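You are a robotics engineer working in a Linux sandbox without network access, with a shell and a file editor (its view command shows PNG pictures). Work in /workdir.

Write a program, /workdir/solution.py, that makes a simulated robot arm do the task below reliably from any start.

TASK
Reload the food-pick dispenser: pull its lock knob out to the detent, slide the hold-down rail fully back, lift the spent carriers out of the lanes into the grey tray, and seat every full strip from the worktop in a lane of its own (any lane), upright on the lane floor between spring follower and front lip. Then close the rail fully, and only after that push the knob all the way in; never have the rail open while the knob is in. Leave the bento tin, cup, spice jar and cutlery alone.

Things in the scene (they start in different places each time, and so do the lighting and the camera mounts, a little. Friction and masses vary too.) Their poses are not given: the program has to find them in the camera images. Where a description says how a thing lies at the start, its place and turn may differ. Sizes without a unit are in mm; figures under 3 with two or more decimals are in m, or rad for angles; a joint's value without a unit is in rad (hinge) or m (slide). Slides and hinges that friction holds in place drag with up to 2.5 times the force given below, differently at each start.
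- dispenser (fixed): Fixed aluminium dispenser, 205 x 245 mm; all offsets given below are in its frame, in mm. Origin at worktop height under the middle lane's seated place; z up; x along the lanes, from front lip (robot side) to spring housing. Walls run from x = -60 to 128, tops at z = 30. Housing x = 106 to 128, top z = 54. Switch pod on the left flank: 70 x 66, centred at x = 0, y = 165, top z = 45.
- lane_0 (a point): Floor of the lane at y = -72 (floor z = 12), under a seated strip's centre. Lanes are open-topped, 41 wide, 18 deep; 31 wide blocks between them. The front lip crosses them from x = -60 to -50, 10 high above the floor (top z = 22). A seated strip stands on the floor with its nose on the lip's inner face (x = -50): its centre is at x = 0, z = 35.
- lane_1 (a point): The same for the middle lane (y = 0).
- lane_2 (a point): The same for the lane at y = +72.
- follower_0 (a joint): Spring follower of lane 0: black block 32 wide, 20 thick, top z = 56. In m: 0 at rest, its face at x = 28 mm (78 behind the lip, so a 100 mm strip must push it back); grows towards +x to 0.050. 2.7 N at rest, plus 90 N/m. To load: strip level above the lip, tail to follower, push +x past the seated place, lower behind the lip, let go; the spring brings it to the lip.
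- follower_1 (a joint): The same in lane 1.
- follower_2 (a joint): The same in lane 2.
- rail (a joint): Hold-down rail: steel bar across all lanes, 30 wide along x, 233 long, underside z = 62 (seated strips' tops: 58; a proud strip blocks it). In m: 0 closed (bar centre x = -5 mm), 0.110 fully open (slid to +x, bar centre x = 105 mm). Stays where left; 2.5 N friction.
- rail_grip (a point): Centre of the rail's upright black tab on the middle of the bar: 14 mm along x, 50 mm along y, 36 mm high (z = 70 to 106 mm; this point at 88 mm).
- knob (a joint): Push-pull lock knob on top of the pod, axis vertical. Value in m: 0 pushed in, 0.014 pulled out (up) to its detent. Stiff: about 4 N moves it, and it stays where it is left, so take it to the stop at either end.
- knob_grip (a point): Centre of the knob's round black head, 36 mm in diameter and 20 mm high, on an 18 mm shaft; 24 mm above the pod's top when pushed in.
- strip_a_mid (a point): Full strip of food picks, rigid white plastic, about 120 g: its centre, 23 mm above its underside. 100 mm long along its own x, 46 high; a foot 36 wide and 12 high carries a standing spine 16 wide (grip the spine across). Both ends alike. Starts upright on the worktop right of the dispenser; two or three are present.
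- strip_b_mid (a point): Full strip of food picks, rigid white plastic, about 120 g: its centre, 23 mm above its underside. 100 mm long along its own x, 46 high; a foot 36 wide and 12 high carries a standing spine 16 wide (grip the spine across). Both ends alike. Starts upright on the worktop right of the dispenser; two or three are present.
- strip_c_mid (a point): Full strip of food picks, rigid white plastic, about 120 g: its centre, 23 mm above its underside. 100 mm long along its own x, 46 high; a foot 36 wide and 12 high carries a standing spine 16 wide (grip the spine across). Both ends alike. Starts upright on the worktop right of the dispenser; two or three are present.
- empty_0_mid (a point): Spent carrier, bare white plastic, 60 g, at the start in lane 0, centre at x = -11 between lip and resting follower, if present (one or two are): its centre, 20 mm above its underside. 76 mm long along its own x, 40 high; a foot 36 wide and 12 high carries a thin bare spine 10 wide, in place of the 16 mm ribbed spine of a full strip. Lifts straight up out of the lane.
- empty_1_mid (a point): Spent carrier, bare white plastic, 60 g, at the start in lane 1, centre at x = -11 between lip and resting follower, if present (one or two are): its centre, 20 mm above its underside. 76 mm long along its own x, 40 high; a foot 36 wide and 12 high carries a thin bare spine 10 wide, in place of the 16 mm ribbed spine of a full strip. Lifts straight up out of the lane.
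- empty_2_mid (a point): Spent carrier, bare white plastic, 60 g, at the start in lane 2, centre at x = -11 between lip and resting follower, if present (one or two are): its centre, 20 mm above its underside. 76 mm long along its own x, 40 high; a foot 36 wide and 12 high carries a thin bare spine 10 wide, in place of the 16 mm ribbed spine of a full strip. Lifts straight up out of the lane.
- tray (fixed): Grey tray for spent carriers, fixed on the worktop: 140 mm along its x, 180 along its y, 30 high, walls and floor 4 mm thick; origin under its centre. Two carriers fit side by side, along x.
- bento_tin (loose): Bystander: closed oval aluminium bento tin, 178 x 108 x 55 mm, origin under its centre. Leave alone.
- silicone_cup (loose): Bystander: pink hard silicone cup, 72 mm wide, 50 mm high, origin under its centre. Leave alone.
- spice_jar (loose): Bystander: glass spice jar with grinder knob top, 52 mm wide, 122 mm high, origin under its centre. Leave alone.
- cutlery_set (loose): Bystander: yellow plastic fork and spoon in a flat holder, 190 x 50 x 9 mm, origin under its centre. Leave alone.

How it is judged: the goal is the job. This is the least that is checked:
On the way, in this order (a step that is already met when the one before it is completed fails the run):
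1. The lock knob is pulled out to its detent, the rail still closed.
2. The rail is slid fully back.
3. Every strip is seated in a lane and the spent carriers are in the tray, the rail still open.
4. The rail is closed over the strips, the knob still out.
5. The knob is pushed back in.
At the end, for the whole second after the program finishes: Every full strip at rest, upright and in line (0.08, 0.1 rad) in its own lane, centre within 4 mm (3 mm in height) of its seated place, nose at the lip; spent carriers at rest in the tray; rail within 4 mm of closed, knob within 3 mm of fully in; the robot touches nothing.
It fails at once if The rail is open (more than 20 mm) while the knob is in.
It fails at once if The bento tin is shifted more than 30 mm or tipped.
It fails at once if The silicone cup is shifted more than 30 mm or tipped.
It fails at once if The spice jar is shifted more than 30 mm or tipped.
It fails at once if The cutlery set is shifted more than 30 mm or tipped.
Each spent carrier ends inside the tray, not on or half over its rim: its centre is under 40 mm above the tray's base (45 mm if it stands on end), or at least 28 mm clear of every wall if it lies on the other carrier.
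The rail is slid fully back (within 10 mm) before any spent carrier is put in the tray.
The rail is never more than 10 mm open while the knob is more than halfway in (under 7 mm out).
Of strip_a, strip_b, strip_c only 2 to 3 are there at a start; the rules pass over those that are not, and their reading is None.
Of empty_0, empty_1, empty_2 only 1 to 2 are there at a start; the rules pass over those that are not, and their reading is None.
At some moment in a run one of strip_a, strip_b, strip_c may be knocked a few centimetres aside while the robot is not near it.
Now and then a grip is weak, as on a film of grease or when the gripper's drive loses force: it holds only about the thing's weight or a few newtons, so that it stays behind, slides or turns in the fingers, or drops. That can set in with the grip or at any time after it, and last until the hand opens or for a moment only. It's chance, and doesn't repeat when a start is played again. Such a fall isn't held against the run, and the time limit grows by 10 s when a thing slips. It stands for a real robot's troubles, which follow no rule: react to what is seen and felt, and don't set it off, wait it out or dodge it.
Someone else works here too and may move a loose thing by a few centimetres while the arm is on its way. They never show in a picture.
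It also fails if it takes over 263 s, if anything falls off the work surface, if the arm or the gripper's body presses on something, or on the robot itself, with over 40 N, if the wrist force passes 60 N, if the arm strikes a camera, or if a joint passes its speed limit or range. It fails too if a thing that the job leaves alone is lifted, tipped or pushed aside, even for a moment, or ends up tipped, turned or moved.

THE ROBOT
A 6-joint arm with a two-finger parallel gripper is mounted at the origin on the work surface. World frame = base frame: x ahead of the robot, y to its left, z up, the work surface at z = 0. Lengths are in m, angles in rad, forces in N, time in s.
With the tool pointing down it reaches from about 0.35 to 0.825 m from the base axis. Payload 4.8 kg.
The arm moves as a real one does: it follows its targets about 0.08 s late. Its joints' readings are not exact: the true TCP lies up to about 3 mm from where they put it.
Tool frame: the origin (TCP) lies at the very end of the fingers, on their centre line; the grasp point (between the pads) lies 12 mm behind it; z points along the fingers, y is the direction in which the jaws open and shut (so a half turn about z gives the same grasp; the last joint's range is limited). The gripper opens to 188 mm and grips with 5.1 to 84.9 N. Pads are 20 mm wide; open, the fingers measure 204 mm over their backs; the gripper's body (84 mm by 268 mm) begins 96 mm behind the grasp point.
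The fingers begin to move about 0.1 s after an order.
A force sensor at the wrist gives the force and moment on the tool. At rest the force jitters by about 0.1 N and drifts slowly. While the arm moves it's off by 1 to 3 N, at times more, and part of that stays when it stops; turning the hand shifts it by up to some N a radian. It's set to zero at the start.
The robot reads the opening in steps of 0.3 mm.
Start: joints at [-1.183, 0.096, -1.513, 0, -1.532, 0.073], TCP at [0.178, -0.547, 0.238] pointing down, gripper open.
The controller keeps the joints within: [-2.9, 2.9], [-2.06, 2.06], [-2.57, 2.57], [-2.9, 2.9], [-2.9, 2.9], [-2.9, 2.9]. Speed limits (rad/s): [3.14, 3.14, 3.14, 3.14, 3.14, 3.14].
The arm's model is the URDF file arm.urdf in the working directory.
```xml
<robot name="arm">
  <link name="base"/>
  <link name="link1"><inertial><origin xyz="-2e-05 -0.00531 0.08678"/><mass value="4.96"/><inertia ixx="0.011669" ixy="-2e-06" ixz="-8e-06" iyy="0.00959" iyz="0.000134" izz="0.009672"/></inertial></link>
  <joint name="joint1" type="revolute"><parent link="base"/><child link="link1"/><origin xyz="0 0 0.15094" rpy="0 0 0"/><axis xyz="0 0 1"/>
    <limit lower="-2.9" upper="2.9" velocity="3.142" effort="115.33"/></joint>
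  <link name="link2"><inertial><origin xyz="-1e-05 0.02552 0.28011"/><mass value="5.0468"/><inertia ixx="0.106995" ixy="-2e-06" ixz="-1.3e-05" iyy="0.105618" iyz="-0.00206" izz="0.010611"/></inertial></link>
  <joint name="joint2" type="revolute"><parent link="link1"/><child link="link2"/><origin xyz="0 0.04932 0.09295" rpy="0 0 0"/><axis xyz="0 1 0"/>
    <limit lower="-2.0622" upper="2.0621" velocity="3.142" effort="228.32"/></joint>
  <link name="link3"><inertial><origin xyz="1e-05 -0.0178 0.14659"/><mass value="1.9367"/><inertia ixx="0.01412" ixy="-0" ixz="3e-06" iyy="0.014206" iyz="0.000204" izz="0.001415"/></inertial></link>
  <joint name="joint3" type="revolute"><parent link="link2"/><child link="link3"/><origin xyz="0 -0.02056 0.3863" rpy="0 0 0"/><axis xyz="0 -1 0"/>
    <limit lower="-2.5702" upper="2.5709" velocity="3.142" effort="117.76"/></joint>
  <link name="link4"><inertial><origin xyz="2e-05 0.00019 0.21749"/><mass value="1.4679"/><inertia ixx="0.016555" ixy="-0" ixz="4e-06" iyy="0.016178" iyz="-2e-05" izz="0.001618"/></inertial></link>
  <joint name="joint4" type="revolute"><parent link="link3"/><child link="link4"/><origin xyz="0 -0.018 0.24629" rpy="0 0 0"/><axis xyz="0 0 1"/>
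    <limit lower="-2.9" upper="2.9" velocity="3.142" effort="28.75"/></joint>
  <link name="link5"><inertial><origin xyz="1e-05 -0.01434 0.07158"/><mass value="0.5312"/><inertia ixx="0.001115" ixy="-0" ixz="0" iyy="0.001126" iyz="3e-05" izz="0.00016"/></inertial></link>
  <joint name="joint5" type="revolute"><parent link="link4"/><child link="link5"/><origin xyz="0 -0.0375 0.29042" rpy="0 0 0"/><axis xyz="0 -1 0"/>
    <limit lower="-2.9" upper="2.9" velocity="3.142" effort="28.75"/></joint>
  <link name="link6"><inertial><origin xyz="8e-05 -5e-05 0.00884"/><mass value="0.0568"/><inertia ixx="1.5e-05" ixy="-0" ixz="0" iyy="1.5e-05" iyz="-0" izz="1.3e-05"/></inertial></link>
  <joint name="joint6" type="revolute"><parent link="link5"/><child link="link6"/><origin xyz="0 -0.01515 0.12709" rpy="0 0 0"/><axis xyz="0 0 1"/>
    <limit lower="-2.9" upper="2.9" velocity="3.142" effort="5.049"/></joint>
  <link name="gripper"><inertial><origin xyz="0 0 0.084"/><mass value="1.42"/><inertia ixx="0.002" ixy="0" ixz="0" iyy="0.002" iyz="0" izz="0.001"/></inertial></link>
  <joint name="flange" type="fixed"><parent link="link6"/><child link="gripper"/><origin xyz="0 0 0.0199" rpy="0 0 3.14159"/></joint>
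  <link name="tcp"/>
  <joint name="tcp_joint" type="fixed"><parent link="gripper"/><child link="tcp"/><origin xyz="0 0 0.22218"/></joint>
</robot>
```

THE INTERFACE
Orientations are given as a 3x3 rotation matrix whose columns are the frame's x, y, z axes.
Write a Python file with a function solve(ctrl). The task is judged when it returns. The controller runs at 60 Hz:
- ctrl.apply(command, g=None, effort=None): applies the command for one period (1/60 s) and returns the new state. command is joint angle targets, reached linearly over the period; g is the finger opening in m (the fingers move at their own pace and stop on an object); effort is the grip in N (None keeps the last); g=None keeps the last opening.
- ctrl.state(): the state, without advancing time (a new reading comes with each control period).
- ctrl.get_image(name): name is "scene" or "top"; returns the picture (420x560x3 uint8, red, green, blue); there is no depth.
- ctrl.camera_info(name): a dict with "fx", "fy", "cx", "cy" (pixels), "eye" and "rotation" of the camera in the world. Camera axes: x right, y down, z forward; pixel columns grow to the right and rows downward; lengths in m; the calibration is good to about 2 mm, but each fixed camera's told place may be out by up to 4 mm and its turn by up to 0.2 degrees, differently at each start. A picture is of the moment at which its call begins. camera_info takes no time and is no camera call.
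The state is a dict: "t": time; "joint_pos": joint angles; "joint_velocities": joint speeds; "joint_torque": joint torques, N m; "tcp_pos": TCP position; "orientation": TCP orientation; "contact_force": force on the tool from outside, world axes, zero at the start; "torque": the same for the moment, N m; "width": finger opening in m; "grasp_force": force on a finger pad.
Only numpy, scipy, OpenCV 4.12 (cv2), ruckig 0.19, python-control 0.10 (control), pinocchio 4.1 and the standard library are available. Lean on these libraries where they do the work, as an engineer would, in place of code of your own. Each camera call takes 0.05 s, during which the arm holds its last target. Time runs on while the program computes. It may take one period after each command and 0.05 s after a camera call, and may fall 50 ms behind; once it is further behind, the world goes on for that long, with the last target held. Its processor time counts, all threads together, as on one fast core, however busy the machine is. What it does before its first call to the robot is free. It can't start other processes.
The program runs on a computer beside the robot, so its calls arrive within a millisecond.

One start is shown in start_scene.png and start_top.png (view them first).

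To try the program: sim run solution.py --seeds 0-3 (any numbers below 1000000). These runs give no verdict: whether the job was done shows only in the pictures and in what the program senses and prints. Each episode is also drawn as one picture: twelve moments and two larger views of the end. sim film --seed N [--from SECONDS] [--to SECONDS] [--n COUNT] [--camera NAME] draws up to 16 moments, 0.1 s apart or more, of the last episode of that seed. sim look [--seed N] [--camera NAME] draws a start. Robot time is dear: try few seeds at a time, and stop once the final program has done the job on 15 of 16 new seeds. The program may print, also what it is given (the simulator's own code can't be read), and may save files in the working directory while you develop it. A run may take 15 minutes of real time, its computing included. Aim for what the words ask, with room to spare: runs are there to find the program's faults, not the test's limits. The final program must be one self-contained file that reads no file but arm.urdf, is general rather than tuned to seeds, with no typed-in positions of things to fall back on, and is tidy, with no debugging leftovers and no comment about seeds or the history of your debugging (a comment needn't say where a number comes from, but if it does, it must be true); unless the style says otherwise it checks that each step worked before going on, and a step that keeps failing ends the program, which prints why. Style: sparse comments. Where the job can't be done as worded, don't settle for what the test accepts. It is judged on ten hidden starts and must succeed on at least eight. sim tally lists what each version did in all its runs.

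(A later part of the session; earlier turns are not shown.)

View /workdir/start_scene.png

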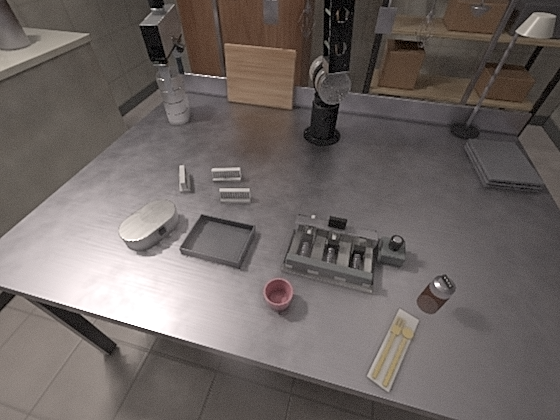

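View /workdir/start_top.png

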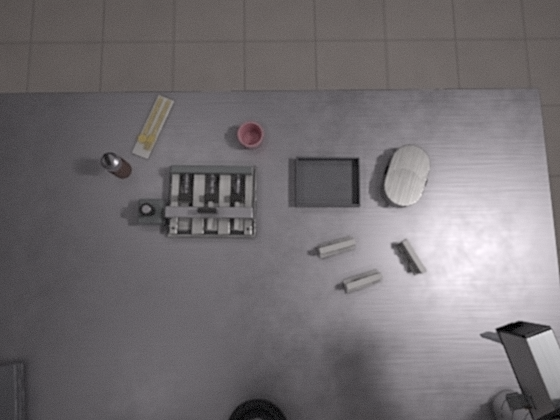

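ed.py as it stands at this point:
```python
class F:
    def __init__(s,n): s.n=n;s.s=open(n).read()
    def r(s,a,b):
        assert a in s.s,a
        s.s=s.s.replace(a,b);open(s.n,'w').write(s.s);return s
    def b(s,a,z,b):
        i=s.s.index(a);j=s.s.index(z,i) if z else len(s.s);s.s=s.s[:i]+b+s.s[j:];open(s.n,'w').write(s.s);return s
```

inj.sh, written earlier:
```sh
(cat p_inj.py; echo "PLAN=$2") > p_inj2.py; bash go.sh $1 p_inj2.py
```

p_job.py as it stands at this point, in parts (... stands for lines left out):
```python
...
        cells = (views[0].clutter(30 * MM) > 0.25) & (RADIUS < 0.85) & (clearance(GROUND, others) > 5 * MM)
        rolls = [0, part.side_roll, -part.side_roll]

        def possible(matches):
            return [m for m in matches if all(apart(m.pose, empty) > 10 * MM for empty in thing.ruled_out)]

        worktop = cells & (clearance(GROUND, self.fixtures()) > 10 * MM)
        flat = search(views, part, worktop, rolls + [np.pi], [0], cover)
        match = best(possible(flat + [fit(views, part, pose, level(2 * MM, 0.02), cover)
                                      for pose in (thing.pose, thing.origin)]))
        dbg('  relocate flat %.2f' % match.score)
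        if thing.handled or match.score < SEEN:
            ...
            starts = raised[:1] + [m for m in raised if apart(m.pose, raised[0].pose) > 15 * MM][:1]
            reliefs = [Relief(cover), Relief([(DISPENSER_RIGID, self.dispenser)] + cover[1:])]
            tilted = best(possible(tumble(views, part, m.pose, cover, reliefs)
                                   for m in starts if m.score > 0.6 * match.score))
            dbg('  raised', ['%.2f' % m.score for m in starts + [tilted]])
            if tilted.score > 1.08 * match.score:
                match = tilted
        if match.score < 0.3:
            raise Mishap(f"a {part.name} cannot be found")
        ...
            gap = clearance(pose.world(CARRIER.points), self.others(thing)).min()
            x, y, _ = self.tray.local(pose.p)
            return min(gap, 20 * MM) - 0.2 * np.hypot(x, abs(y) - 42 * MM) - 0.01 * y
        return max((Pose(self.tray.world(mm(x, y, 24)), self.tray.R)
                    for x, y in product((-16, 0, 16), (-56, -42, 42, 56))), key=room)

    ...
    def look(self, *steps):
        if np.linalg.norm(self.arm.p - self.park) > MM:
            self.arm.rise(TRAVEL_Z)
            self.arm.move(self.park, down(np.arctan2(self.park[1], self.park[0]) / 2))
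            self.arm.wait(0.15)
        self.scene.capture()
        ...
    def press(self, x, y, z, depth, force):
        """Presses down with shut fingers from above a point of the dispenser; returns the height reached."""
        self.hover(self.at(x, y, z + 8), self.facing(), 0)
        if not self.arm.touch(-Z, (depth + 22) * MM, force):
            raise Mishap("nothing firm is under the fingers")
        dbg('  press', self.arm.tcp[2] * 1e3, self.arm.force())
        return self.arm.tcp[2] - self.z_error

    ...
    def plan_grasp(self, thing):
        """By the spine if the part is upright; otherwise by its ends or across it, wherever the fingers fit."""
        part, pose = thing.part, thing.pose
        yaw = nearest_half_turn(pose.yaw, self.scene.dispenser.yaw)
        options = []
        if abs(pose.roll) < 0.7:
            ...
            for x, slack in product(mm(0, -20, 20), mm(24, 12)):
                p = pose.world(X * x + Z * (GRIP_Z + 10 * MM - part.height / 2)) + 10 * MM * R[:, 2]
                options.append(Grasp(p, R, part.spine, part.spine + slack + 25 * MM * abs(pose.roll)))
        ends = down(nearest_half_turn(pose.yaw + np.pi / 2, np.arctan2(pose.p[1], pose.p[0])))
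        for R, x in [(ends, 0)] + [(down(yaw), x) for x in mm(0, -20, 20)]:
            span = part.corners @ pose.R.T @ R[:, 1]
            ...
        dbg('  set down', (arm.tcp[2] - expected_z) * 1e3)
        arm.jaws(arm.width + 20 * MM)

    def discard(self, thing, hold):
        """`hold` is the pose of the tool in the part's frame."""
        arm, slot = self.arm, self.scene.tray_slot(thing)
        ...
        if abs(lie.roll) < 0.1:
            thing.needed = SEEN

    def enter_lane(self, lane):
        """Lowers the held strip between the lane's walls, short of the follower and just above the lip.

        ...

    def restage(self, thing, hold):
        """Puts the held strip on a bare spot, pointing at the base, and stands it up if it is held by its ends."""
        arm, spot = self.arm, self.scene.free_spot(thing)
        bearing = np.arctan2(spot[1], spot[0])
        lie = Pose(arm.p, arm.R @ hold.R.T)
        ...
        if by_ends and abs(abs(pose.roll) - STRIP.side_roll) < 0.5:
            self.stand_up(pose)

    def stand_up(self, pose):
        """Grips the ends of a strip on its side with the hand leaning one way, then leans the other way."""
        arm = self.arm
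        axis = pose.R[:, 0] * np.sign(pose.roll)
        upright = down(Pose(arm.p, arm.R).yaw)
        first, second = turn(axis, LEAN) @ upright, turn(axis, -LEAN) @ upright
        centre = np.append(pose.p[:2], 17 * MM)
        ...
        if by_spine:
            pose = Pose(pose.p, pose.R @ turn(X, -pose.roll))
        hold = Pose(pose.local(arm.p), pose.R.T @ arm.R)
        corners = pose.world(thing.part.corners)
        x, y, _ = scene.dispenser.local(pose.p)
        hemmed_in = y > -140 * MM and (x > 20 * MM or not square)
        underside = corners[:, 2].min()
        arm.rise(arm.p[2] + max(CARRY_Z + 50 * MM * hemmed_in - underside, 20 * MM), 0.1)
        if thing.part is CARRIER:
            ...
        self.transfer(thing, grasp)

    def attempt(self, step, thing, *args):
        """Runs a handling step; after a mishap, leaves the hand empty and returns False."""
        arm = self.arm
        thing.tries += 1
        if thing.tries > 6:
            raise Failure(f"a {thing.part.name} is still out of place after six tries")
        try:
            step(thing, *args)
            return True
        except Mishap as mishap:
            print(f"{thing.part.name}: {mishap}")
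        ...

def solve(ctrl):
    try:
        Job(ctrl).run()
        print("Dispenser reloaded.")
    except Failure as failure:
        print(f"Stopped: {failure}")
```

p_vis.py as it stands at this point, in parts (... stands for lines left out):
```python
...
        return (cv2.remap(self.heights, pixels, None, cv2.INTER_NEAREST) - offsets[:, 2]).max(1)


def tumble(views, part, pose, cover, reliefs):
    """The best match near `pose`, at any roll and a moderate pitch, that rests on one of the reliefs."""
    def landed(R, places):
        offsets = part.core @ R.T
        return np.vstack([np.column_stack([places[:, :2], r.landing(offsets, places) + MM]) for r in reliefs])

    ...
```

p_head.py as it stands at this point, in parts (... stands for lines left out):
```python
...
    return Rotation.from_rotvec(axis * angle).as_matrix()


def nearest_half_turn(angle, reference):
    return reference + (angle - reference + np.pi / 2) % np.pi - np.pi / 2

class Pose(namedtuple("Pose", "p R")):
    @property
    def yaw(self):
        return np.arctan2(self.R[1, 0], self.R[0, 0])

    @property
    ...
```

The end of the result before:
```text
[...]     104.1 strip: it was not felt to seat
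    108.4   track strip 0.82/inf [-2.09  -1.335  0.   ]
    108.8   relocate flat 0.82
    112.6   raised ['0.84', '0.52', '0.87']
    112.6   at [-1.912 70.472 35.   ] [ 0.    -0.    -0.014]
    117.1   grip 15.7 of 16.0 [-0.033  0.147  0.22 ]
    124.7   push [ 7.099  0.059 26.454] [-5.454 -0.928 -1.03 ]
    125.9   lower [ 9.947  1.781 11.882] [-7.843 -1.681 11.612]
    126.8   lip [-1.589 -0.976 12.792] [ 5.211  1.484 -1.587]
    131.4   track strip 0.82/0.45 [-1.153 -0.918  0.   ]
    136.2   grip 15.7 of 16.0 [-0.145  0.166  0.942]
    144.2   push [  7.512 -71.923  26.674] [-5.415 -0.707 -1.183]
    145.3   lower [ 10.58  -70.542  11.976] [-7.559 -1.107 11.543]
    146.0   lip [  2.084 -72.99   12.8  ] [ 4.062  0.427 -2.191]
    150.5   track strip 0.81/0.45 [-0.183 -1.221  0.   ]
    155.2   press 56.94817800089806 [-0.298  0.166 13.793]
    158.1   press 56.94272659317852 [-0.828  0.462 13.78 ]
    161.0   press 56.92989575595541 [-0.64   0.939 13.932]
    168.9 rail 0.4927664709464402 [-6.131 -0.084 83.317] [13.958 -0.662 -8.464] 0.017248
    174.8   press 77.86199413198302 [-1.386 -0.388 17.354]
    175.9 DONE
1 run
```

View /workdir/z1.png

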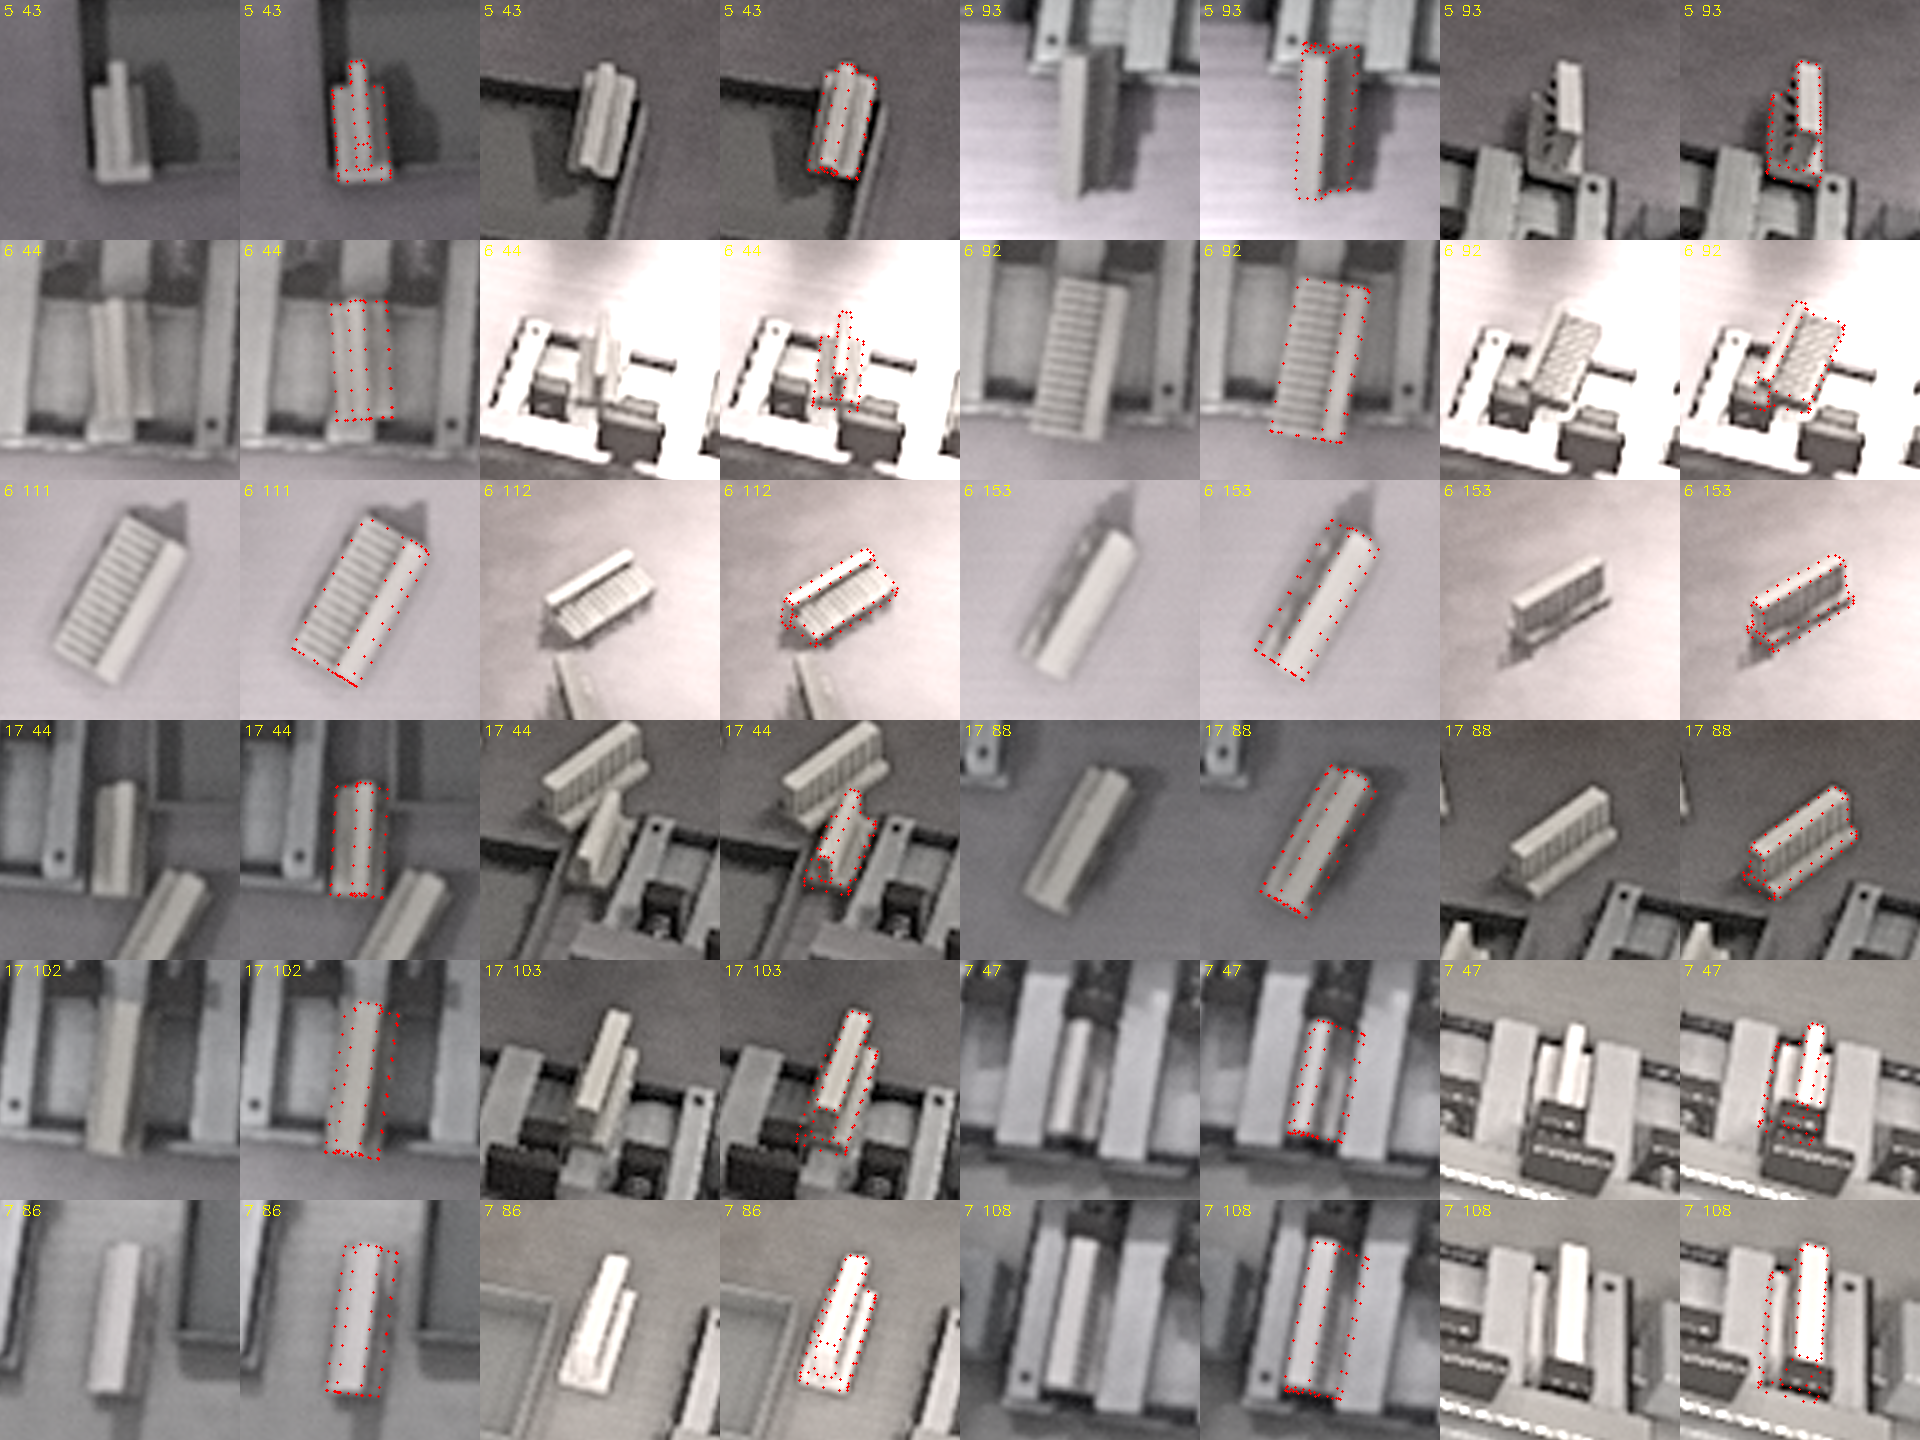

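```bash
cd /workdir; python3 - <<'E'
from ed import F
j=F('p_job.py')
j.b('        def possible(','        worktop = cells','''        def plausible(matches):
            return ranked(Match(score * 0.6 ** sum(apart(pose, empty) < 10 * MM for empty in thing.missed), pose)
                          for score, pose in matches)

''')
j.s=j.s.replace('possible(','plausible(').replace('ruled_out','missed').replace("                                      for pose in (thing.pose","                                       for pose in (thing.pose").replace("                                   for m in starts if","                                    for m in starts if")
j.r('''            if tilted.score > 1.08 * match.score:
''','''            if tilted.score > 1.08 * match.score and not reliefs[0].settles(part, tilted.pose, match.pose):
''')
F('p_vis.py').r('''.max(1)


def tumble''','''.max(1)

    def settles(self, part, pose, flat):
        """Whether a part seen at `pose` must in fact lie at the nearby level pose, as nothing props it up."""
        unpropped = abs(self.landing(part.core @ flat.R.T, flat.p[None])[0] - flat.p[2]) < 2 * MM
        return unpropped and apart(pose, flat) < 8 * MM and pose.R[:, 2] @ flat.R[:, 2] > np.cos(0.25)


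def tumble''')
j.r('''        if not self.arm.touch(-Z, (depth + 22) * MM, force):
            raise Mishap("nothing firm is under the fingers")
''','''        self.arm.touch(-Z, (depth + 22) * MM, force)
''')
j.r("yaw = nearest_half_turn(pose.yaw, self.scene.dispenser.yaw)","yaw = nearest_half_turn(pose.yaw, (self.scene.dispenser.yaw + bearing(pose.p)) / 2)")
j.r("np.arctan2(pose.p[1], pose.p[0])","bearing(pose.p)").r("np.arctan2(self.park[1], self.park[0])","bearing(self.park)")
F('p_head.py').r("def nearest_half","def bearing(vector):\n    return np.arctan2(vector[1], vector[0])\n\n\ndef nearest_half").r("np.arctan2(self.R[1, 0], self.R[0, 0])","bearing(self.R[:, 0])")
j.b('    def discard','    def enter_lane','''    def deliver(self, thing, hold, spot, yaw):
        """Sets the held part down on a spot; `hold` is the pose of the tool in the part's frame."""
        arm = self.arm
        lie = Pose(arm.p, arm.R @ hold.R.T)
        easy = turn(Z, 0.75 * bearing(spot) + 0.25 * bearing(arm.R[:, 0])) @ X
        R = max((turn(Z, yaw + half) @ turn(X, lie.roll) for half in (0, np.pi)), key=lambda r: easy @ r @ hold.R @ X)
        thing.pose = Pose(np.append(spot[:2], resting(thing.part, R, spot[2])), R)
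        target = thing.pose.world(hold.p)
        x, y, z = self.scene.dispenser.local(arm.p) / MM
        if y > -160:
            arm.move(self.at(min(x, 20), -170, z), speed=CARRY)
        arm.move(np.append(target[:2], arm.p[2]), R @ hold.R, CARRY)
        self.set_down(target[2])

    def discard(self, thing, hold):
        slot = self.scene.tray_slot(thing)
        self.deliver(thing, hold, slot.p, slot.yaw)
        if abs(thing.pose.roll) < 0.1:
            thing.needed = SEEN

''')
j.r("self.tray.world(mm(x, y, 24))","self.tray.world(mm(x, y, 0) + TRAY_FLOOR * Z)")
j.b('        arm, spot = self.arm','    def stand_up','''        spot = self.scene.free_spot(thing)
        by_ends = abs(self.arm.width - STRIP.length) < 4 * MM
        dbg('  restage', spot, by_ends)
        self.deliver(thing, hold, spot, bearing(spot))
        if by_ends and abs(thing.pose.roll) > 1.2:
            self.stand_up(thing.pose)

''')
j.r("down(Pose(arm.p, arm.R).yaw)","down(bearing(arm.R[:, 0]))")
j.r("after a mishap, leaves the hand empty and returns False.","after a mishap, sets down whatever is still held and lets go.").r("""            step(thing, *args)
            return True""","""            step(thing, *args)
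            return""")
j.r('''        corners = pose.world(thing.part.corners)
        x, y, _''','''        x, y, _''').r("underside = corners[:, 2].min()","underside = pose.world(thing.part.corners)[:, 2].min()")
j.r('''        Job(ctrl).run()
        print("Dispenser reloaded.")''','''        job = Job(ctrl)
        job.run()
        print(f"Done: {len(job.scene.of(STRIP))} strips seated, {len(job.scene.of(CARRIER))} carriers in the tray.")''')
E
cat > mk.sh <<'E'
cat p_head.py p_vis.py p_arm.py p_job.py | grep -v 'dbg(' > solution.py
E
bash mk.sh; python3 -c "import solution"; awk 'length>120' solution.py; wc -l solution.py;  bash inj.sh 6 3 | grep -v -e correct -e 'moved?' -e drawn -e track -e press; sed -n '/what is where/,$p' solution.py
```

```text
        views = [view.masked(1 - 0.7 * view.silhouette(self.others(thing))) for view in (self.views[1], self.view("scene"))]
1037 solution.py
seed 6: ran (215.52 s, 12.83 s of it while the program computed)
  peaks : {'wrist_N': 23.59, 'joint_speed': 0.77}; upsets: ['strip_a knocked at 19.1 s']
  printed:
    16.5 knob 14.182414436554721 [ 12.939   6.847 -17.839]
    24.3 rail 110.14050791512004 [106.765   0.388  83.046] [-13.173   0.088   4.723] 0.017248
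    28.9 new strip? 1.09
    29.3 new strip? 0.82
    29.7 new strip? 0.70
    34.7   grip 0.3 of 10.0 [0.089 0.032 0.056]
    38.2   grip 9.9 of 10.0 [ 0.064  0.161 -0.205]
    39.5 INJECT [-8.513 -8.728 88.587]
    40.2 carrier: it fell from the fingers
    44.3   relocate flat 0.36
    47.6   raised ['0.62', '0.43', '0.66']
    47.6   at [ -5.414 -37.839  49.834] [-0.    -0.019  0.003]
    52.5   grip 9.9 of 10.0 [ 0.08  -0.236 -0.446]
    58.6   set down 0.2567968439148999
    67.9   grip 9.9 of 10.0 [-0.026  0.205  0.324]
    74.4   set down -0.14405261196513697
    84.1   grip 15.7 of 16.0 [-0.102 -0.008  0.184]
    87.2 INJECT [ -30.861 -147.572   85.894]
    87.5 WEAK [-30.01  -85.129  86.058]
    87.5 weak ends [-30.117 -80.939  86.017]
    87.9 strip: it fell from the fingers
    92.4   relocate flat 0.36
    96.1   raised ['0.49', '0.40', '0.80']
    96.1   at [-26.252 -46.842  39.125] [ 1.543 -0.     2.985]
    101.1   grip 45.6 of 46.7 [0.005 0.339 0.755]
    102.6   restage [ 0.36  -0.207  0.   ] False
    107.8   set down 0.013704987972824878
    112.2   relocate flat 0.79
    112.3   raised ['0.29', '0.25', '0.00']
    112.3   at [ -67.46  -299.693   14.165] [ 1.857 -0.     2.682]
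    117.2   grip 15.7 of 16.0 [-0.103 -0.019  0.134]
    124.3   push [ 7.056 71.681 26.537] [-5.548 -1.038 -0.868]
    125.5   lower [11.655 74.023 11.913] [-7.752 -1.703 12.806]
    126.4   lip [-0.082 71.808 13.378] [ 4.372  1.455 -2.884]
    135.6   grip 99.8 of 100.0 [-0.123 -0.079  0.092]
    136.7   restage [ 0.342 -0.204  0.   ] True
    139.6   set down -0.11903971452571598
    147.3   set down 0.9912581063091161
    153.3   relocate flat 0.72
    153.9   raised ['0.25', '0.20', '0.00']
    153.9   at [ -87.32 -303.87   23.  ] [ 0.    -0.     2.639]
    158.5   grip 15.7 of 16.0 [0.113 0.005 0.181]
    165.2   push [ 7.263 -0.126 26.658] [-4.866 -0.742 -1.005]
    166.4   lower [12.074  1.63  11.897] [-8.125 -0.435 12.559]
    167.4   lip [-0.135 -0.136 13.668] [ 5.174  0.581 -1.85 ]
    176.2   grip 15.7 of 16.0 [0.134 0.285 0.004]
    183.2   push [  7.277 -72.07   26.676] [-5.719 -0.264 -1.359]
    184.4   lower [ 12.251 -71.067  11.907] [-8.171 -0.205 12.544]
    185.3   lip [ -0.115 -72.759  13.835] [ 5.178 -0.002 -2.018]
    207.1 rail 0.10710656666936078 [-6.517  0.081 83.261] [ 13.856   0.052 -10.84 ] 0.017248
    214.1 DONE
1 run
# ---------------------------------------------------------------- what is where

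SEEN, CONFIRMED = 0.55, 0.45  # least match score of a new part, and of one that was felt to be there
LANE_FLOOR, LIP_TOP, WALL_TOP, TRAY_FLOOR = mm(12, 22, 30, 4)


class Thing:
    """A tracked part. It is searched for afresh unless it scores `needed` where it is thought to be."""

    def __init__(self, part, pose, views, needed):
        self.part, self.pose, self.needed = part, pose, needed
        self.origin, self.before = pose, views
        self.handled, self.tries, self.missed = False, 0, []


class Scene:
    def __init__(self, ctrl):
        self.ctrl = ctrl
        self.shifts = {"top": np.zeros(3), "scene": np.zeros(3)}
        self.things = []
        self.dispenser = self.tray = self.views = None

    def view(self, name):
        frames = [self.ctrl.get_image(name) for _ in range(3)]
        return View(self.ctrl.camera_info(name), frames, self.shifts[name])

    def capture(self):
        self.views = [self.view(name) for name in self.shifts]

    def fixtures(self):
        return [(DISPENSER_OPEN, self.dispenser), (TRAY, self.tray)]

    def others(self, thing=None):
        return [(other.part, other.pose) for other in self.things if other is not thing]

    def of(self, part):
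        return [thing for thing in self.things if thing.part is part]

    def find_fixtures(self):
        """Also brings the scene camera into agreement with the top one."""
        self.capture()
        top, side = self.views
        pose = find_fixture([top], DISPENSER_CLOSED, mm(30, 54, 70), np.arange(-0.8, 0.81, 0.05)).pose
        guess = sweep([side], DISPENSER_CLOSED, pose, around(pose.p, 18 * MM, 2 * MM)).pose
        self.shifts["scene"] += pose.p - fit([side], DISPENSER_CLOSED, guess, level(MM, 0.005)).pose.p
        self.capture()
        dispenser = fit(self.views, DISPENSER_CLOSED, pose, level(0.5 * MM, 0.005))
        clear = clearance(GROUND, [(DISPENSER_CLOSED, pose)]) > 60 * MM
        tray = find_fixture(self.views, TRAY, mm(30), np.arange(-1.57, 1.57, 0.06), clear)
        if min(dispenser.score, tray.score) < 0.45:
            raise Mishap("the dispenser or the tray cannot be seen")
        self.dispenser, self.tray = dispenser.pose, tray.pose

    def correct(self, axis, error):
        """Moves all that is seen by what touch has shown along an axis of the dispenser."""
        direction = self.dispenser.R @ axis
        shift = direction * (error @ direction)
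        self.dispenser, self.tray = (Pose(pose.p + shift, pose.R) for pose in (self.dispenser, self.tray))
        self.shifts = {name: old + shift for name, old in self.shifts.items()}

    def spot_strip(self, known):
        """The best upright strip on the worktop right of the dispenser, leaving out what is known."""
        top, side = self.views
        z = STRIP.height / 2
        cells = ((GRID[..., 1] < self.dispenser.p[1]) & (RADIUS < 0.825) & (clearance(GROUND, known) > 18 * MM)
                 & (np.minimum(top.clutter(z), side.clutter(z)) > 0.38) & ~top.colourful()
                 & (blur(top.contrast(z) + side.contrast(z), 5) > 0.06))
        return best(search([top.masked(1 - top.silhouette(known)), side], STRIP, cells, [0], [0], known))

    def find_strips(self):
        while len(self.of(STRIP)) < len(LANES):
            score, pose = self.spot_strip(self.fixtures() + self.others())
            if score < SEEN:
                break
            self.things.append(Thing(STRIP, pose, self.views, 0.88 * score))
        if len(self.of(STRIP)) < 2:
            raise Mishap("fewer than two strips can be seen")

    def track(self):
        for thing in sorted(self.things, key=lambda thing: thing.needed):
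            cover = self.fixtures() + self.others(thing)
            score, pose = fit(self.views, thing.part, thing.pose, level(1.5 * MM, 0.02), cover)
            if score < thing.needed:
                pose = self.relocate(thing, cover)
            thing.pose, thing.needed = pose, 0.88 * rate(self.views, thing.part, pose, cover)
            if not thing.handled:
                thing.origin, thing.before = pose, self.views

    def relocate(self, thing, cover):
        """Searches where the part was before it was handled, and wherever the pictures have changed since."""
        part, others = thing.part, self.others(thing)
        if not thing.handled:
            match = self.spot_strip(cover)
            if match.score > SEEN:
                return match.pose
        views = [view.masked(np.maximum(view.change(before), view.silhouette([(part, thing.origin)]))
                             * (1 - 0.7 * view.silhouette(others))) for view, before in zip(self.views, thing.before)]
        cells = (views[0].clutter(30 * MM) > 0.25) & (RADIUS < 0.85) & (clearance(GROUND, others) > 5 * MM)
        rolls = [0, part.side_roll, -part.side_roll]

        def plausible(matches):
            return ranked(Match(score * 0.6 ** sum(apart(pose, empty) < 10 * MM for empty in thing.missed), pose)
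                          for score, pose in matches)

        worktop = cells & (clearance(GROUND, self.fixtures()) > 10 * MM)
        flat = search(views, part, worktop, rolls + [np.pi], [0], cover)
        match = best(plausible(flat + [fit(views, part, pose, level(2 * MM, 0.02), cover)
                                       for pose in (thing.pose, thing.origin)]))
        if thing.handled or match.score < SEEN:
            crowded = cells & (clearance(GROUND, cover) < 45 * MM)
            raised = plausible(search(views, part, crowded, rolls, np.arange(4, 45, 8) * MM))
            starts = raised[:1] + [m for m in raised if apart(m.pose, raised[0].pose) > 15 * MM][:1]
            reliefs = [Relief(cover), Relief([(DISPENSER_RIGID, self.dispenser)] + cover[1:])]
            tilted = best(plausible(tumble(views, part, m.pose, cover, reliefs)
                                    for m in starts if m.score > 0.6 * match.score))
            if tilted.score > 1.08 * match.score and not reliefs[0].settles(part, tilted.pose, match.pose):
                match = tilted
        if match.score < 0.3:
            raise Mishap(f"a {part.name} cannot be found")
        return match.pose

    def has_moved(self, thing):
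        """Judged by the scene camera, which sees under the hand."""
        places = around(thing.pose.p, 48 * MM, 3 * MM)
        near = np.linalg.norm(places - thing.pose.p, axis=1) < 5 * MM
        views = [view.masked(1 - 0.7 * view.silhouette(self.others(thing))) for view in (self.views[1], self.view("scene"))]
        before, now = (scorer([view], thing.part, thing.pose)(places, thing.pose.R[None], False) for view in views)
        return now[near].max() < before[near].max() * max(0.5, 0.85 * now.max() / before.max())

    def lane_of(self, thing):
        """The index of the lane in which a strip is seated, or None."""
        x, y, z = self.dispenser.local(thing.pose.p)
        lane = int(abs(LANES - y).argmin())
        offset = np.linalg.norm([x, y - LANES[lane], z - LANE_FLOOR - STRIP.height / 2])
        in_line = abs(thing.pose.R[:, 0] @ self.dispenser.R[:, 0]) > np.cos(0.12)
        return lane if offset < 7 * MM and in_line and abs(thing.pose.roll) < 0.25 else None

    def in_place(self, thing):
        if thing.part is STRIP:
            return self.lane_of(thing) is not None
        corners = self.tray.local(thing.pose.world(CARRIER.corners))
        return (abs(corners[:, :2]) < mm(69, 89)).all() and thing.pose.p[2] < 33 * MM

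    def free_lane(self, thing):
        """The clear lane farthest from the strips, so that none is carried over a seated one."""
        for lane in LANES[::-1]:
            line = self.dispenser.world(np.linspace((-80 * MM, lane, 0), (50 * MM, lane, 0), 14))
            if clearance(line, self.others(thing)).min() > 21 * MM:
                return lane
        raise Mishap("no lane is clear")

    def tray_slot(self, thing):
        def room(pose):
            gap = clearance(pose.world(CARRIER.points), self.others(thing)).min()
            x, y, _ = self.tray.local(pose.p)
            return min(gap, 20 * MM) - 0.2 * np.hypot(x, abs(y) - 42 * MM) - 0.01 * y
        return max((Pose(self.tray.world(mm(x, y, 0) + TRAY_FLOOR * Z), self.tray.R)
                    for x, y in product((-16, 0, 16), (-56, -42, 42, 56))), key=room)

    def free_spot(self, thing):
        """A bare place on the worktop, with room for the hand to lean over beside the dispenser."""
        edges = (self.views[0].contrast(0) > 0.025) & (clearance(GROUND, [(thing.part, thing.pose)]) > 30 * MM)
        bare = cv2.distanceTransform(np.uint8(~edges), cv2.DIST_L2, 3) * CELL
        room = (np.minimum(bare, clearance(GROUND, self.fixtures() + self.others(thing))).clip(0, 0.1)
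                + 0.5 * clearance(GROUND, self.fixtures()[:1]).clip(0, 0.18)
                - 0.05 * np.linalg.norm(GROUND - thing.pose.p, axis=2))
        usable = (RADIUS > 0.37) & (RADIUS < 0.6) & (GRID[..., 0] > 0.28) & (GRID[..., 1] < self.dispenser.p[1])
        return GROUND[usable][room[usable].argmax()]


# ---------------------------------------------------------------- the job

TRAVEL_Z = 150 * MM
CARRY_Z = 64 * MM  # underside of a carried part
GRIP_Z = 22 * MM  # fingertips above the underside of a part held by its spine
LEAN = 0.72
Grasp = namedtuple("Grasp", "p R size opening")


def retry(step, *args, tries=3):
    for _ in range(tries):
        try:
            return step(*args)
        except Mishap as mishap:
            reason = f"{step.__name__}: {mishap}"
            print(reason)
    raise Failure(f"{reason} ({tries} tries)")


class Job:
    def __init__(self, ctrl):
        self.arm, self.scene = Arm(ctrl), Scene(ctrl)
        self.park = self.arm.p
        self.rail = self.knob_travel = self.z_error = 0

    def at(self, x, y, z):
        return self.scene.dispenser.world(mm(x, y, z))

    def facing(self, angle=0):
        return down(self.scene.dispenser.yaw + angle)

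    def look(self, *steps):
        if np.linalg.norm(self.arm.p - self.park) > MM:
            self.arm.rise(TRAVEL_Z)
            self.arm.move(self.park, down(bearing(self.park) / 2))
            self.arm.wait(0.15)
        self.scene.capture()
        for step in steps:
            step()

    def hover(self, p, R, opening):
        arm = self.arm
        far = np.linalg.norm((p - arm.p)[:2]) > 80 * MM or not np.allclose(R, arm.R, atol=0.1)
        arm.rise(TRAVEL_Z if far else p[2])
        arm.jaws(opening, wait=False)
        if far:
            arm.move(np.append(p[:2], TRAVEL_Z), R)
        arm.move(p, R, CARRY)
        arm.tare()

    def descend(self, distance):
        if self.arm.touch(self.arm.R[:, 2], distance, 6, SLOW):
            self.arm.rise(self.arm.p[2] + 10 * MM)
            raise Mishap("the fingers landed on something")
        self.arm.tare()

    def press(self, x, y, z, depth, force):
        """Presses down with shut fingers from above a point of the dispenser; returns the height reached."""
        self.hover(self.at(x, y, z + 8), self.facing(), 0)
        self.arm.touch(-Z, (depth + 22) * MM, force)
        return self.arm.tcp[2] - self.z_error

    def gauge(self):
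        """Feels the rail's tab for the height and the sideways place of the dispenser."""
        self.z_error += self.press(-5, 0, 106, 0, 5) - 106 * MM
        if abs(self.z_error) > 6 * MM:
            raise Mishap("the rail's tab is not where it was seen")
        self.arm.rise(114 * MM)
        self.arm.jaws(80 * MM)
        self.descend(30 * MM)
        try:
            self.scene.correct(Y, self.arm.centre_on(50 * MM) - self.at(-5, 0, 0))
        finally:
            self.arm.jaws(74 * MM)

    def pull_knob(self):
        arm = self.arm
        self.hover(self.at(0, 165, 100), self.facing(np.pi / 2), 66 * MM)
        self.descend(40 * MM)
        try:
            start = arm.centre_on(36 * MM)
            self.scene.correct(X, start - self.at(0, 165, 0))
            arm.jaws(0, 50)
            arm.touch(Z, 30 * MM, 15)
            self.knob_travel += arm.tcp[2] - start[2]
            if arm.force(6)[2] > -12 or self.knob_travel < 12 * MM:
                raise Mishap("the knob did not reach its detent")
        finally:
            arm.jaws(62 * MM)

    def slide_rail(self, goal):
        """The fingers straddle the tab loosely, so that the arm does not fight the rail's guide."""
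        arm, dispenser = self.arm, self.scene.dispenser
        sense = 1 if goal > 0 else -1
        way = sense * dispenser.R[:, 0]
        self.hover(self.at(self.rail / MM - 5, 0, 114), self.facing(np.pi / 2), 38 * MM)
        self.descend(31 * MM)
        arm.jaws(17 * MM, 50)
        for distance, speed in ((abs(goal - self.rail), SLOW), (20 * MM, CREEP)):
            arm.try_move(arm.p + way * distance, speed=speed,
                         until=lambda: -arm.force() @ way > 12 or arm.width > 30 * MM)
        self.rail = dispenser.local(arm.tcp)[0] + 5 * MM - sense * (arm.width - 14 * MM) / 2
        at_stop = -arm.force(6) @ way > 9 and abs(self.rail - goal) < 3.5 * MM
        arm.jaws(38 * MM)
        if not at_stop:
            raise Mishap(f"the rail stopped at {self.rail / MM:.0f} mm")

    def plan_grasp(self, thing):
        """By the spine if the part is upright; otherwise by its ends or across it, wherever the fingers fit."""
        part, pose = thing.part, thing.pose
        yaw = nearest_half_turn(pose.yaw, (self.scene.dispenser.yaw + bearing(pose.p)) / 2)
        options = []
        if abs(pose.roll) < 0.7:
            R = turn(turn(Z, pose.yaw) @ Y, np.clip(pose.pitch, -0.35, 0.35)) @ down(yaw)
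            for x, slack in product(mm(0, -20, 20), mm(24, 12)):
                p = pose.world(X * x + Z * (GRIP_Z + 10 * MM - part.height / 2)) + 10 * MM * R[:, 2]
                options.append(Grasp(p, R, part.spine, part.spine + slack + 25 * MM * abs(pose.roll)))
        ends = down(nearest_half_turn(pose.yaw + np.pi / 2, bearing(pose.p)))
        for R, x in [(ends, 0)] + [(down(yaw), x) for x in mm(0, -20, 20)]:
            span = part.corners @ pose.R.T @ R[:, 1]
            p = pose.world(X * x) + R[:, 1] * (span.max() + span.min()) / 2 - 10 * MM * Z
            options.append(Grasp(p, R, np.ptp(span), np.ptp(span) + 18 * MM))
        relief = Relief(self.scene.fixtures() + self.scene.others(thing))

        def lift_needed(grasp):
            tips = np.array([(x, side * (grasp.opening / 2 + y), 0)
                             for x, y, side in product(mm(*range(-12, 13, 3)), mm(-2, 1, 4, 7, 10), (-1, 1))])
            return max(0, relief.landing(tips @ grasp.R.T, grasp.p[None])[0] + 3 * MM - grasp.p[2])

        grasp = min(options, key=lambda option: max(lift_needed(option), 8 * MM))
        return grasp._replace(p=grasp.p + lift_needed(grasp) * Z)

    def grip(self, grasp, watched=None):
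        """Returns whether there was anything between the fingers."""
        arm = self.arm
        self.hover(grasp.p - 38 * MM * grasp.R[:, 2], grasp.R, grasp.opening)
        if watched and self.scene.has_moved(watched):
            raise Mishap("it has been moved")
        self.descend(38 * MM)
        arm.jaws(0, 50)
        if arm.width < 5 * MM:
            arm.jaws(20 * MM, wait=False)
            return False
        arm.held = arm.width
        return True

    def set_down(self, expected_z):
        """Lowers the load until it touches, and lets go."""
        arm = self.arm
        arm.tare()
        if not arm.touch(-Z, max(arm.p[2] - expected_z - 6 * MM, 0), 4, SLOW):
            arm.touch(-Z, 16 * MM, 3)
        arm.jaws(arm.width + 20 * MM)

    def deliver(self, thing, hold, spot, yaw):
        """Sets the held part down on a spot; `hold` is the pose of the tool in the part's frame."""
        arm = self.arm
        lie = Pose(arm.p, arm.R @ hold.R.T)
        easy = turn(Z, 0.75 * bearing(spot) + 0.25 * bearing(arm.R[:, 0])) @ X
        R = max((turn(Z, yaw + half) @ turn(X, lie.roll) for half in (0, np.pi)), key=lambda r: easy @ r @ hold.R @ X)
        thing.pose = Pose(np.append(spot[:2], resting(thing.part, R, spot[2])), R)
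        target = thing.pose.world(hold.p)
        x, y, z = self.scene.dispenser.local(arm.p) / MM
        if y > -160:
            arm.move(self.at(min(x, 20), -170, z), speed=CARRY)
        arm.move(np.append(target[:2], arm.p[2]), R @ hold.R, CARRY)
        self.set_down(target[2])

    def discard(self, thing, hold):
        slot = self.scene.tray_slot(thing)
        self.deliver(thing, hold, slot.p, slot.yaw)
        if abs(thing.pose.roll) < 0.1:
            thing.needed = SEEN

    def enter_lane(self, lane):
        """Lowers the held strip between the lane's walls, short of the follower and just above the lip.

        Returns how far it has sunk in the fingers.
        """
        arm = self.arm
        for offset, last in ((0, False), (-2.5, False), (2.5, False), (0, True)):
            arm.rise(GRIP_Z + 37 * MM)
            arm.move(self.at(-32, lane / MM + offset, arm.p[2] / MM), self.facing(), CARRY)
            arm.tare()
            if not arm.touch(-Z, arm.p[2] - GRIP_Z - 37 * MM, 4, SLOW):
                arm.settle()
                if not arm.touch(-Z, 10 * MM, 3, 0.025):
                    return 0
            underside = arm.tcp[2] - GRIP_Z
            if last or abs(underside - WALL_TOP) > 1.2 * MM:
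                break
        if underside - LIP_TOP > 14 * MM:
            raise Mishap("it has shifted too far in the fingers")
        arm.rise(arm.p[2] + 4 * MM)
        return underside - LIP_TOP

    def seat(self, thing, lane):
        arm, dispenser = self.arm, self.scene.dispenser
        ahead = dispenser.R[:, 0]
        if dispenser.local(arm.p)[1] < -140 * MM:
            arm.move(self.at(-32, -190, arm.p[2] / MM), self.facing(), CARRY)
        sunk = self.enter_lane(lane)
        arm.touch(ahead, 40 * MM, 14, 0.04)
        arm.touch(-Z, 26 * MM, 7, 0.02)
        # Let go only once the spring's load is off the fingers: a strip that missed the lip would be shot out.
        arm.touch(-ahead, 44 * MM, 1.5, 0.02)
        x, _, z = dispenser.local(arm.tcp)
        arm.jaws(34 * MM)
        thing.pose = Pose(self.at(0, lane / MM, 35), dispenser.R)
        if abs(x) > 8 * MM or abs(z - GRIP_Z - sunk - LANE_FLOOR) > 6 * MM:
            raise Mishap("it was not felt to seat")
        thing.needed = CONFIRMED

    def restage(self, thing, hold):
        """Puts the held strip on a bare spot, pointing at the base, and stands it up if it is held by its ends."""
        spot = self.scene.free_spot(thing)
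        by_ends = abs(self.arm.width - STRIP.length) < 4 * MM
        self.deliver(thing, hold, spot, bearing(spot))
        if by_ends and abs(thing.pose.roll) > 1.2:
            self.stand_up(thing.pose)

    def stand_up(self, pose):
        """Grips the ends of a strip on its side with the hand leaning one way, then leans the other way."""
        arm = self.arm
        axis = pose.R[:, 0] * np.sign(pose.roll)
        upright = down(bearing(arm.R[:, 0]))
        first, second = turn(axis, LEAN) @ upright, turn(axis, -LEAN) @ upright
        centre = np.append(pose.p[:2], 17 * MM)
        arm.rise(25 * MM)
        arm.move(centre + 15 * MM * Z, first, CARRY)
        arm.move(centre + 5 * MM * first[:, 2], speed=SLOW)
        arm.settle(MM)
        arm.jaws(0, 50)
        if abs(arm.width - STRIP.length) > 4 * MM:
            raise Mishap("the strip's ends were missed")
        arm.held = arm.width
        arm.rise(35 * MM)
        arm.move(centre + 20 * MM * Z + 5 * MM * second[:, 2], second, CARRY)
        self.set_down(24 * MM)
        arm.rise(80 * MM)
        arm.move(arm.p + 40 * MM * Z, upright, CARRY)

    def transfer(self, thing, grasp):
        """Takes the gripped part one stage nearer its place."""
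        arm, scene, pose = self.arm, self.scene, thing.pose
        thing.needed, thing.handled, thing.missed = np.inf, True, []
        by_spine = grasp.size == thing.part.spine and abs(arm.width - grasp.size) < 2 * MM
        square = by_spine and abs(pose.roll) < 0.2 and abs(pose.pitch) < 0.35
        if by_spine:
            pose = Pose(pose.p, pose.R @ turn(X, -pose.roll))
        hold = Pose(pose.local(arm.p), pose.R.T @ arm.R)
        x, y, _ = scene.dispenser.local(pose.p)
        hemmed_in = y > -140 * MM and (x > 20 * MM or not square)
        underside = pose.world(thing.part.corners)[:, 2].min()
        arm.rise(arm.p[2] + max(CARRY_Z + 50 * MM * hemmed_in - underside, 20 * MM), 0.1)
        if thing.part is CARRIER:
            self.discard(thing, hold)
        elif square and np.linalg.norm(hold.p) < 4 * MM:
            self.seat(thing, scene.free_lane(thing))
        else:
            self.restage(thing, hold)

    def fetch(self, thing):
        grasp = self.plan_grasp(thing)
        on_worktop = clearance(thing.pose.p, self.scene.fixtures()) > 10 * MM
        thing.needed = np.inf
        if not self.grip(grasp, thing if on_worktop else None):
            thing.missed.append(thing.pose)
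            raise Mishap("the fingers closed on nothing")
        self.transfer(thing, grasp)

    def attempt(self, step, thing, *args):
        """Runs a handling step; after a mishap, sets down whatever is still held and lets go."""
        arm = self.arm
        thing.tries += 1
        if thing.tries > 6:
            raise Failure(f"a {thing.part.name} is still out of place after six tries")
        try:
            step(thing, *args)
            return
        except Mishap as mishap:
            print(f"{thing.part.name}: {mishap}")
        holding = arm.held is not None and arm.width > arm.held / 2
        arm.held = None
        if holding:
            arm.touch(-Z, max(arm.p[2] - 12 * MM, 0), 4, 0.04)
        if arm.opening == 0:
            arm.jaws(arm.width + 18 * MM)
        return False

    def empty_lanes(self):
        """The fingers feel in each lane: a white carrier shows poorly against the lane's floor."""
        scene = self.scene
        for lane in LANES:
            thing = Thing(CARRIER, Pose(self.at(-11, lane / MM, 32), scene.dispenser.R), scene.views, CONFIRMED)
            grasp = self.plan_grasp(thing)
            if len(scene.of(CARRIER)) < 2 and retry(self.grip, grasp):
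                scene.things.append(thing)
                self.attempt(self.transfer, thing, grasp)
                self.put_in_place(CARRIER)
        if not scene.of(CARRIER):
            raise Failure("no spent carrier was found in the lanes")

    def put_in_place(self, *parts):
        """Looks, fetches one part that is out of place, and repeats; what lies on the dispenser goes first."""
        scene = self.scene
        while True:
            retry(self.look, scene.track)
            left = [thing for thing in scene.things if thing.part in parts and not scene.in_place(thing)]
            if not left:
                return
            self.attempt(self.fetch, min(left, key=lambda t: (t.part is STRIP, apart(t.pose, scene.dispenser))))

    def load(self):
        scene = self.scene
        self.put_in_place(CARRIER, STRIP)
        scene.find_strips()
        if not all(map(scene.in_place, scene.things)):
            raise Mishap("another strip has come into view")
        # The spring can pinch a strip just above the floor, so each is pressed home and its height felt.
        for thing in sorted(scene.of(STRIP), key=scene.lane_of):
            if abs(self.press(0, LANES[scene.lane_of(thing)] / MM, 58, 0, 12) - 58 * MM) > 2.5 * MM:
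                self.attempt(self.fetch, thing)
                raise Mishap("a strip stood proud of its lane")

    def close_rail(self):
        if self.rail < RAIL_TRAVEL - 4 * MM:
            retry(self.slide_rail, RAIL_TRAVEL)
            retry(self.load)
        try:
            self.slide_rail(0)
        except Mishap:
            self.slide_rail(0)

    def push_knob(self):
        if abs(self.press(0, 165, 93, 14, 16) - 79 * MM) > 2 * MM:
            raise Mishap("the knob is not fully in")

    def run(self):
        retry(self.scene.find_fixtures)
        retry(self.gauge)
        retry(self.pull_knob, tries=4)
        retry(self.slide_rail, RAIL_TRAVEL, tries=4)
        retry(self.look, self.scene.find_strips)
        self.empty_lanes()
        retry(self.load)
        retry(self.close_rail)
        retry(self.push_knob)
        self.arm.rise(TRAVEL_Z)
        self.arm.wait(0.3)


def solve(ctrl):
    try:
        job = Job(ctrl)
        job.run()
        print(f"Done: {len(job.scene.of(STRIP))} strips seated, {len(job.scene.of(CARRIER))} carriers in the tray.")
    except Failure as failure:
        print(f"Stopped: {failure}")
```

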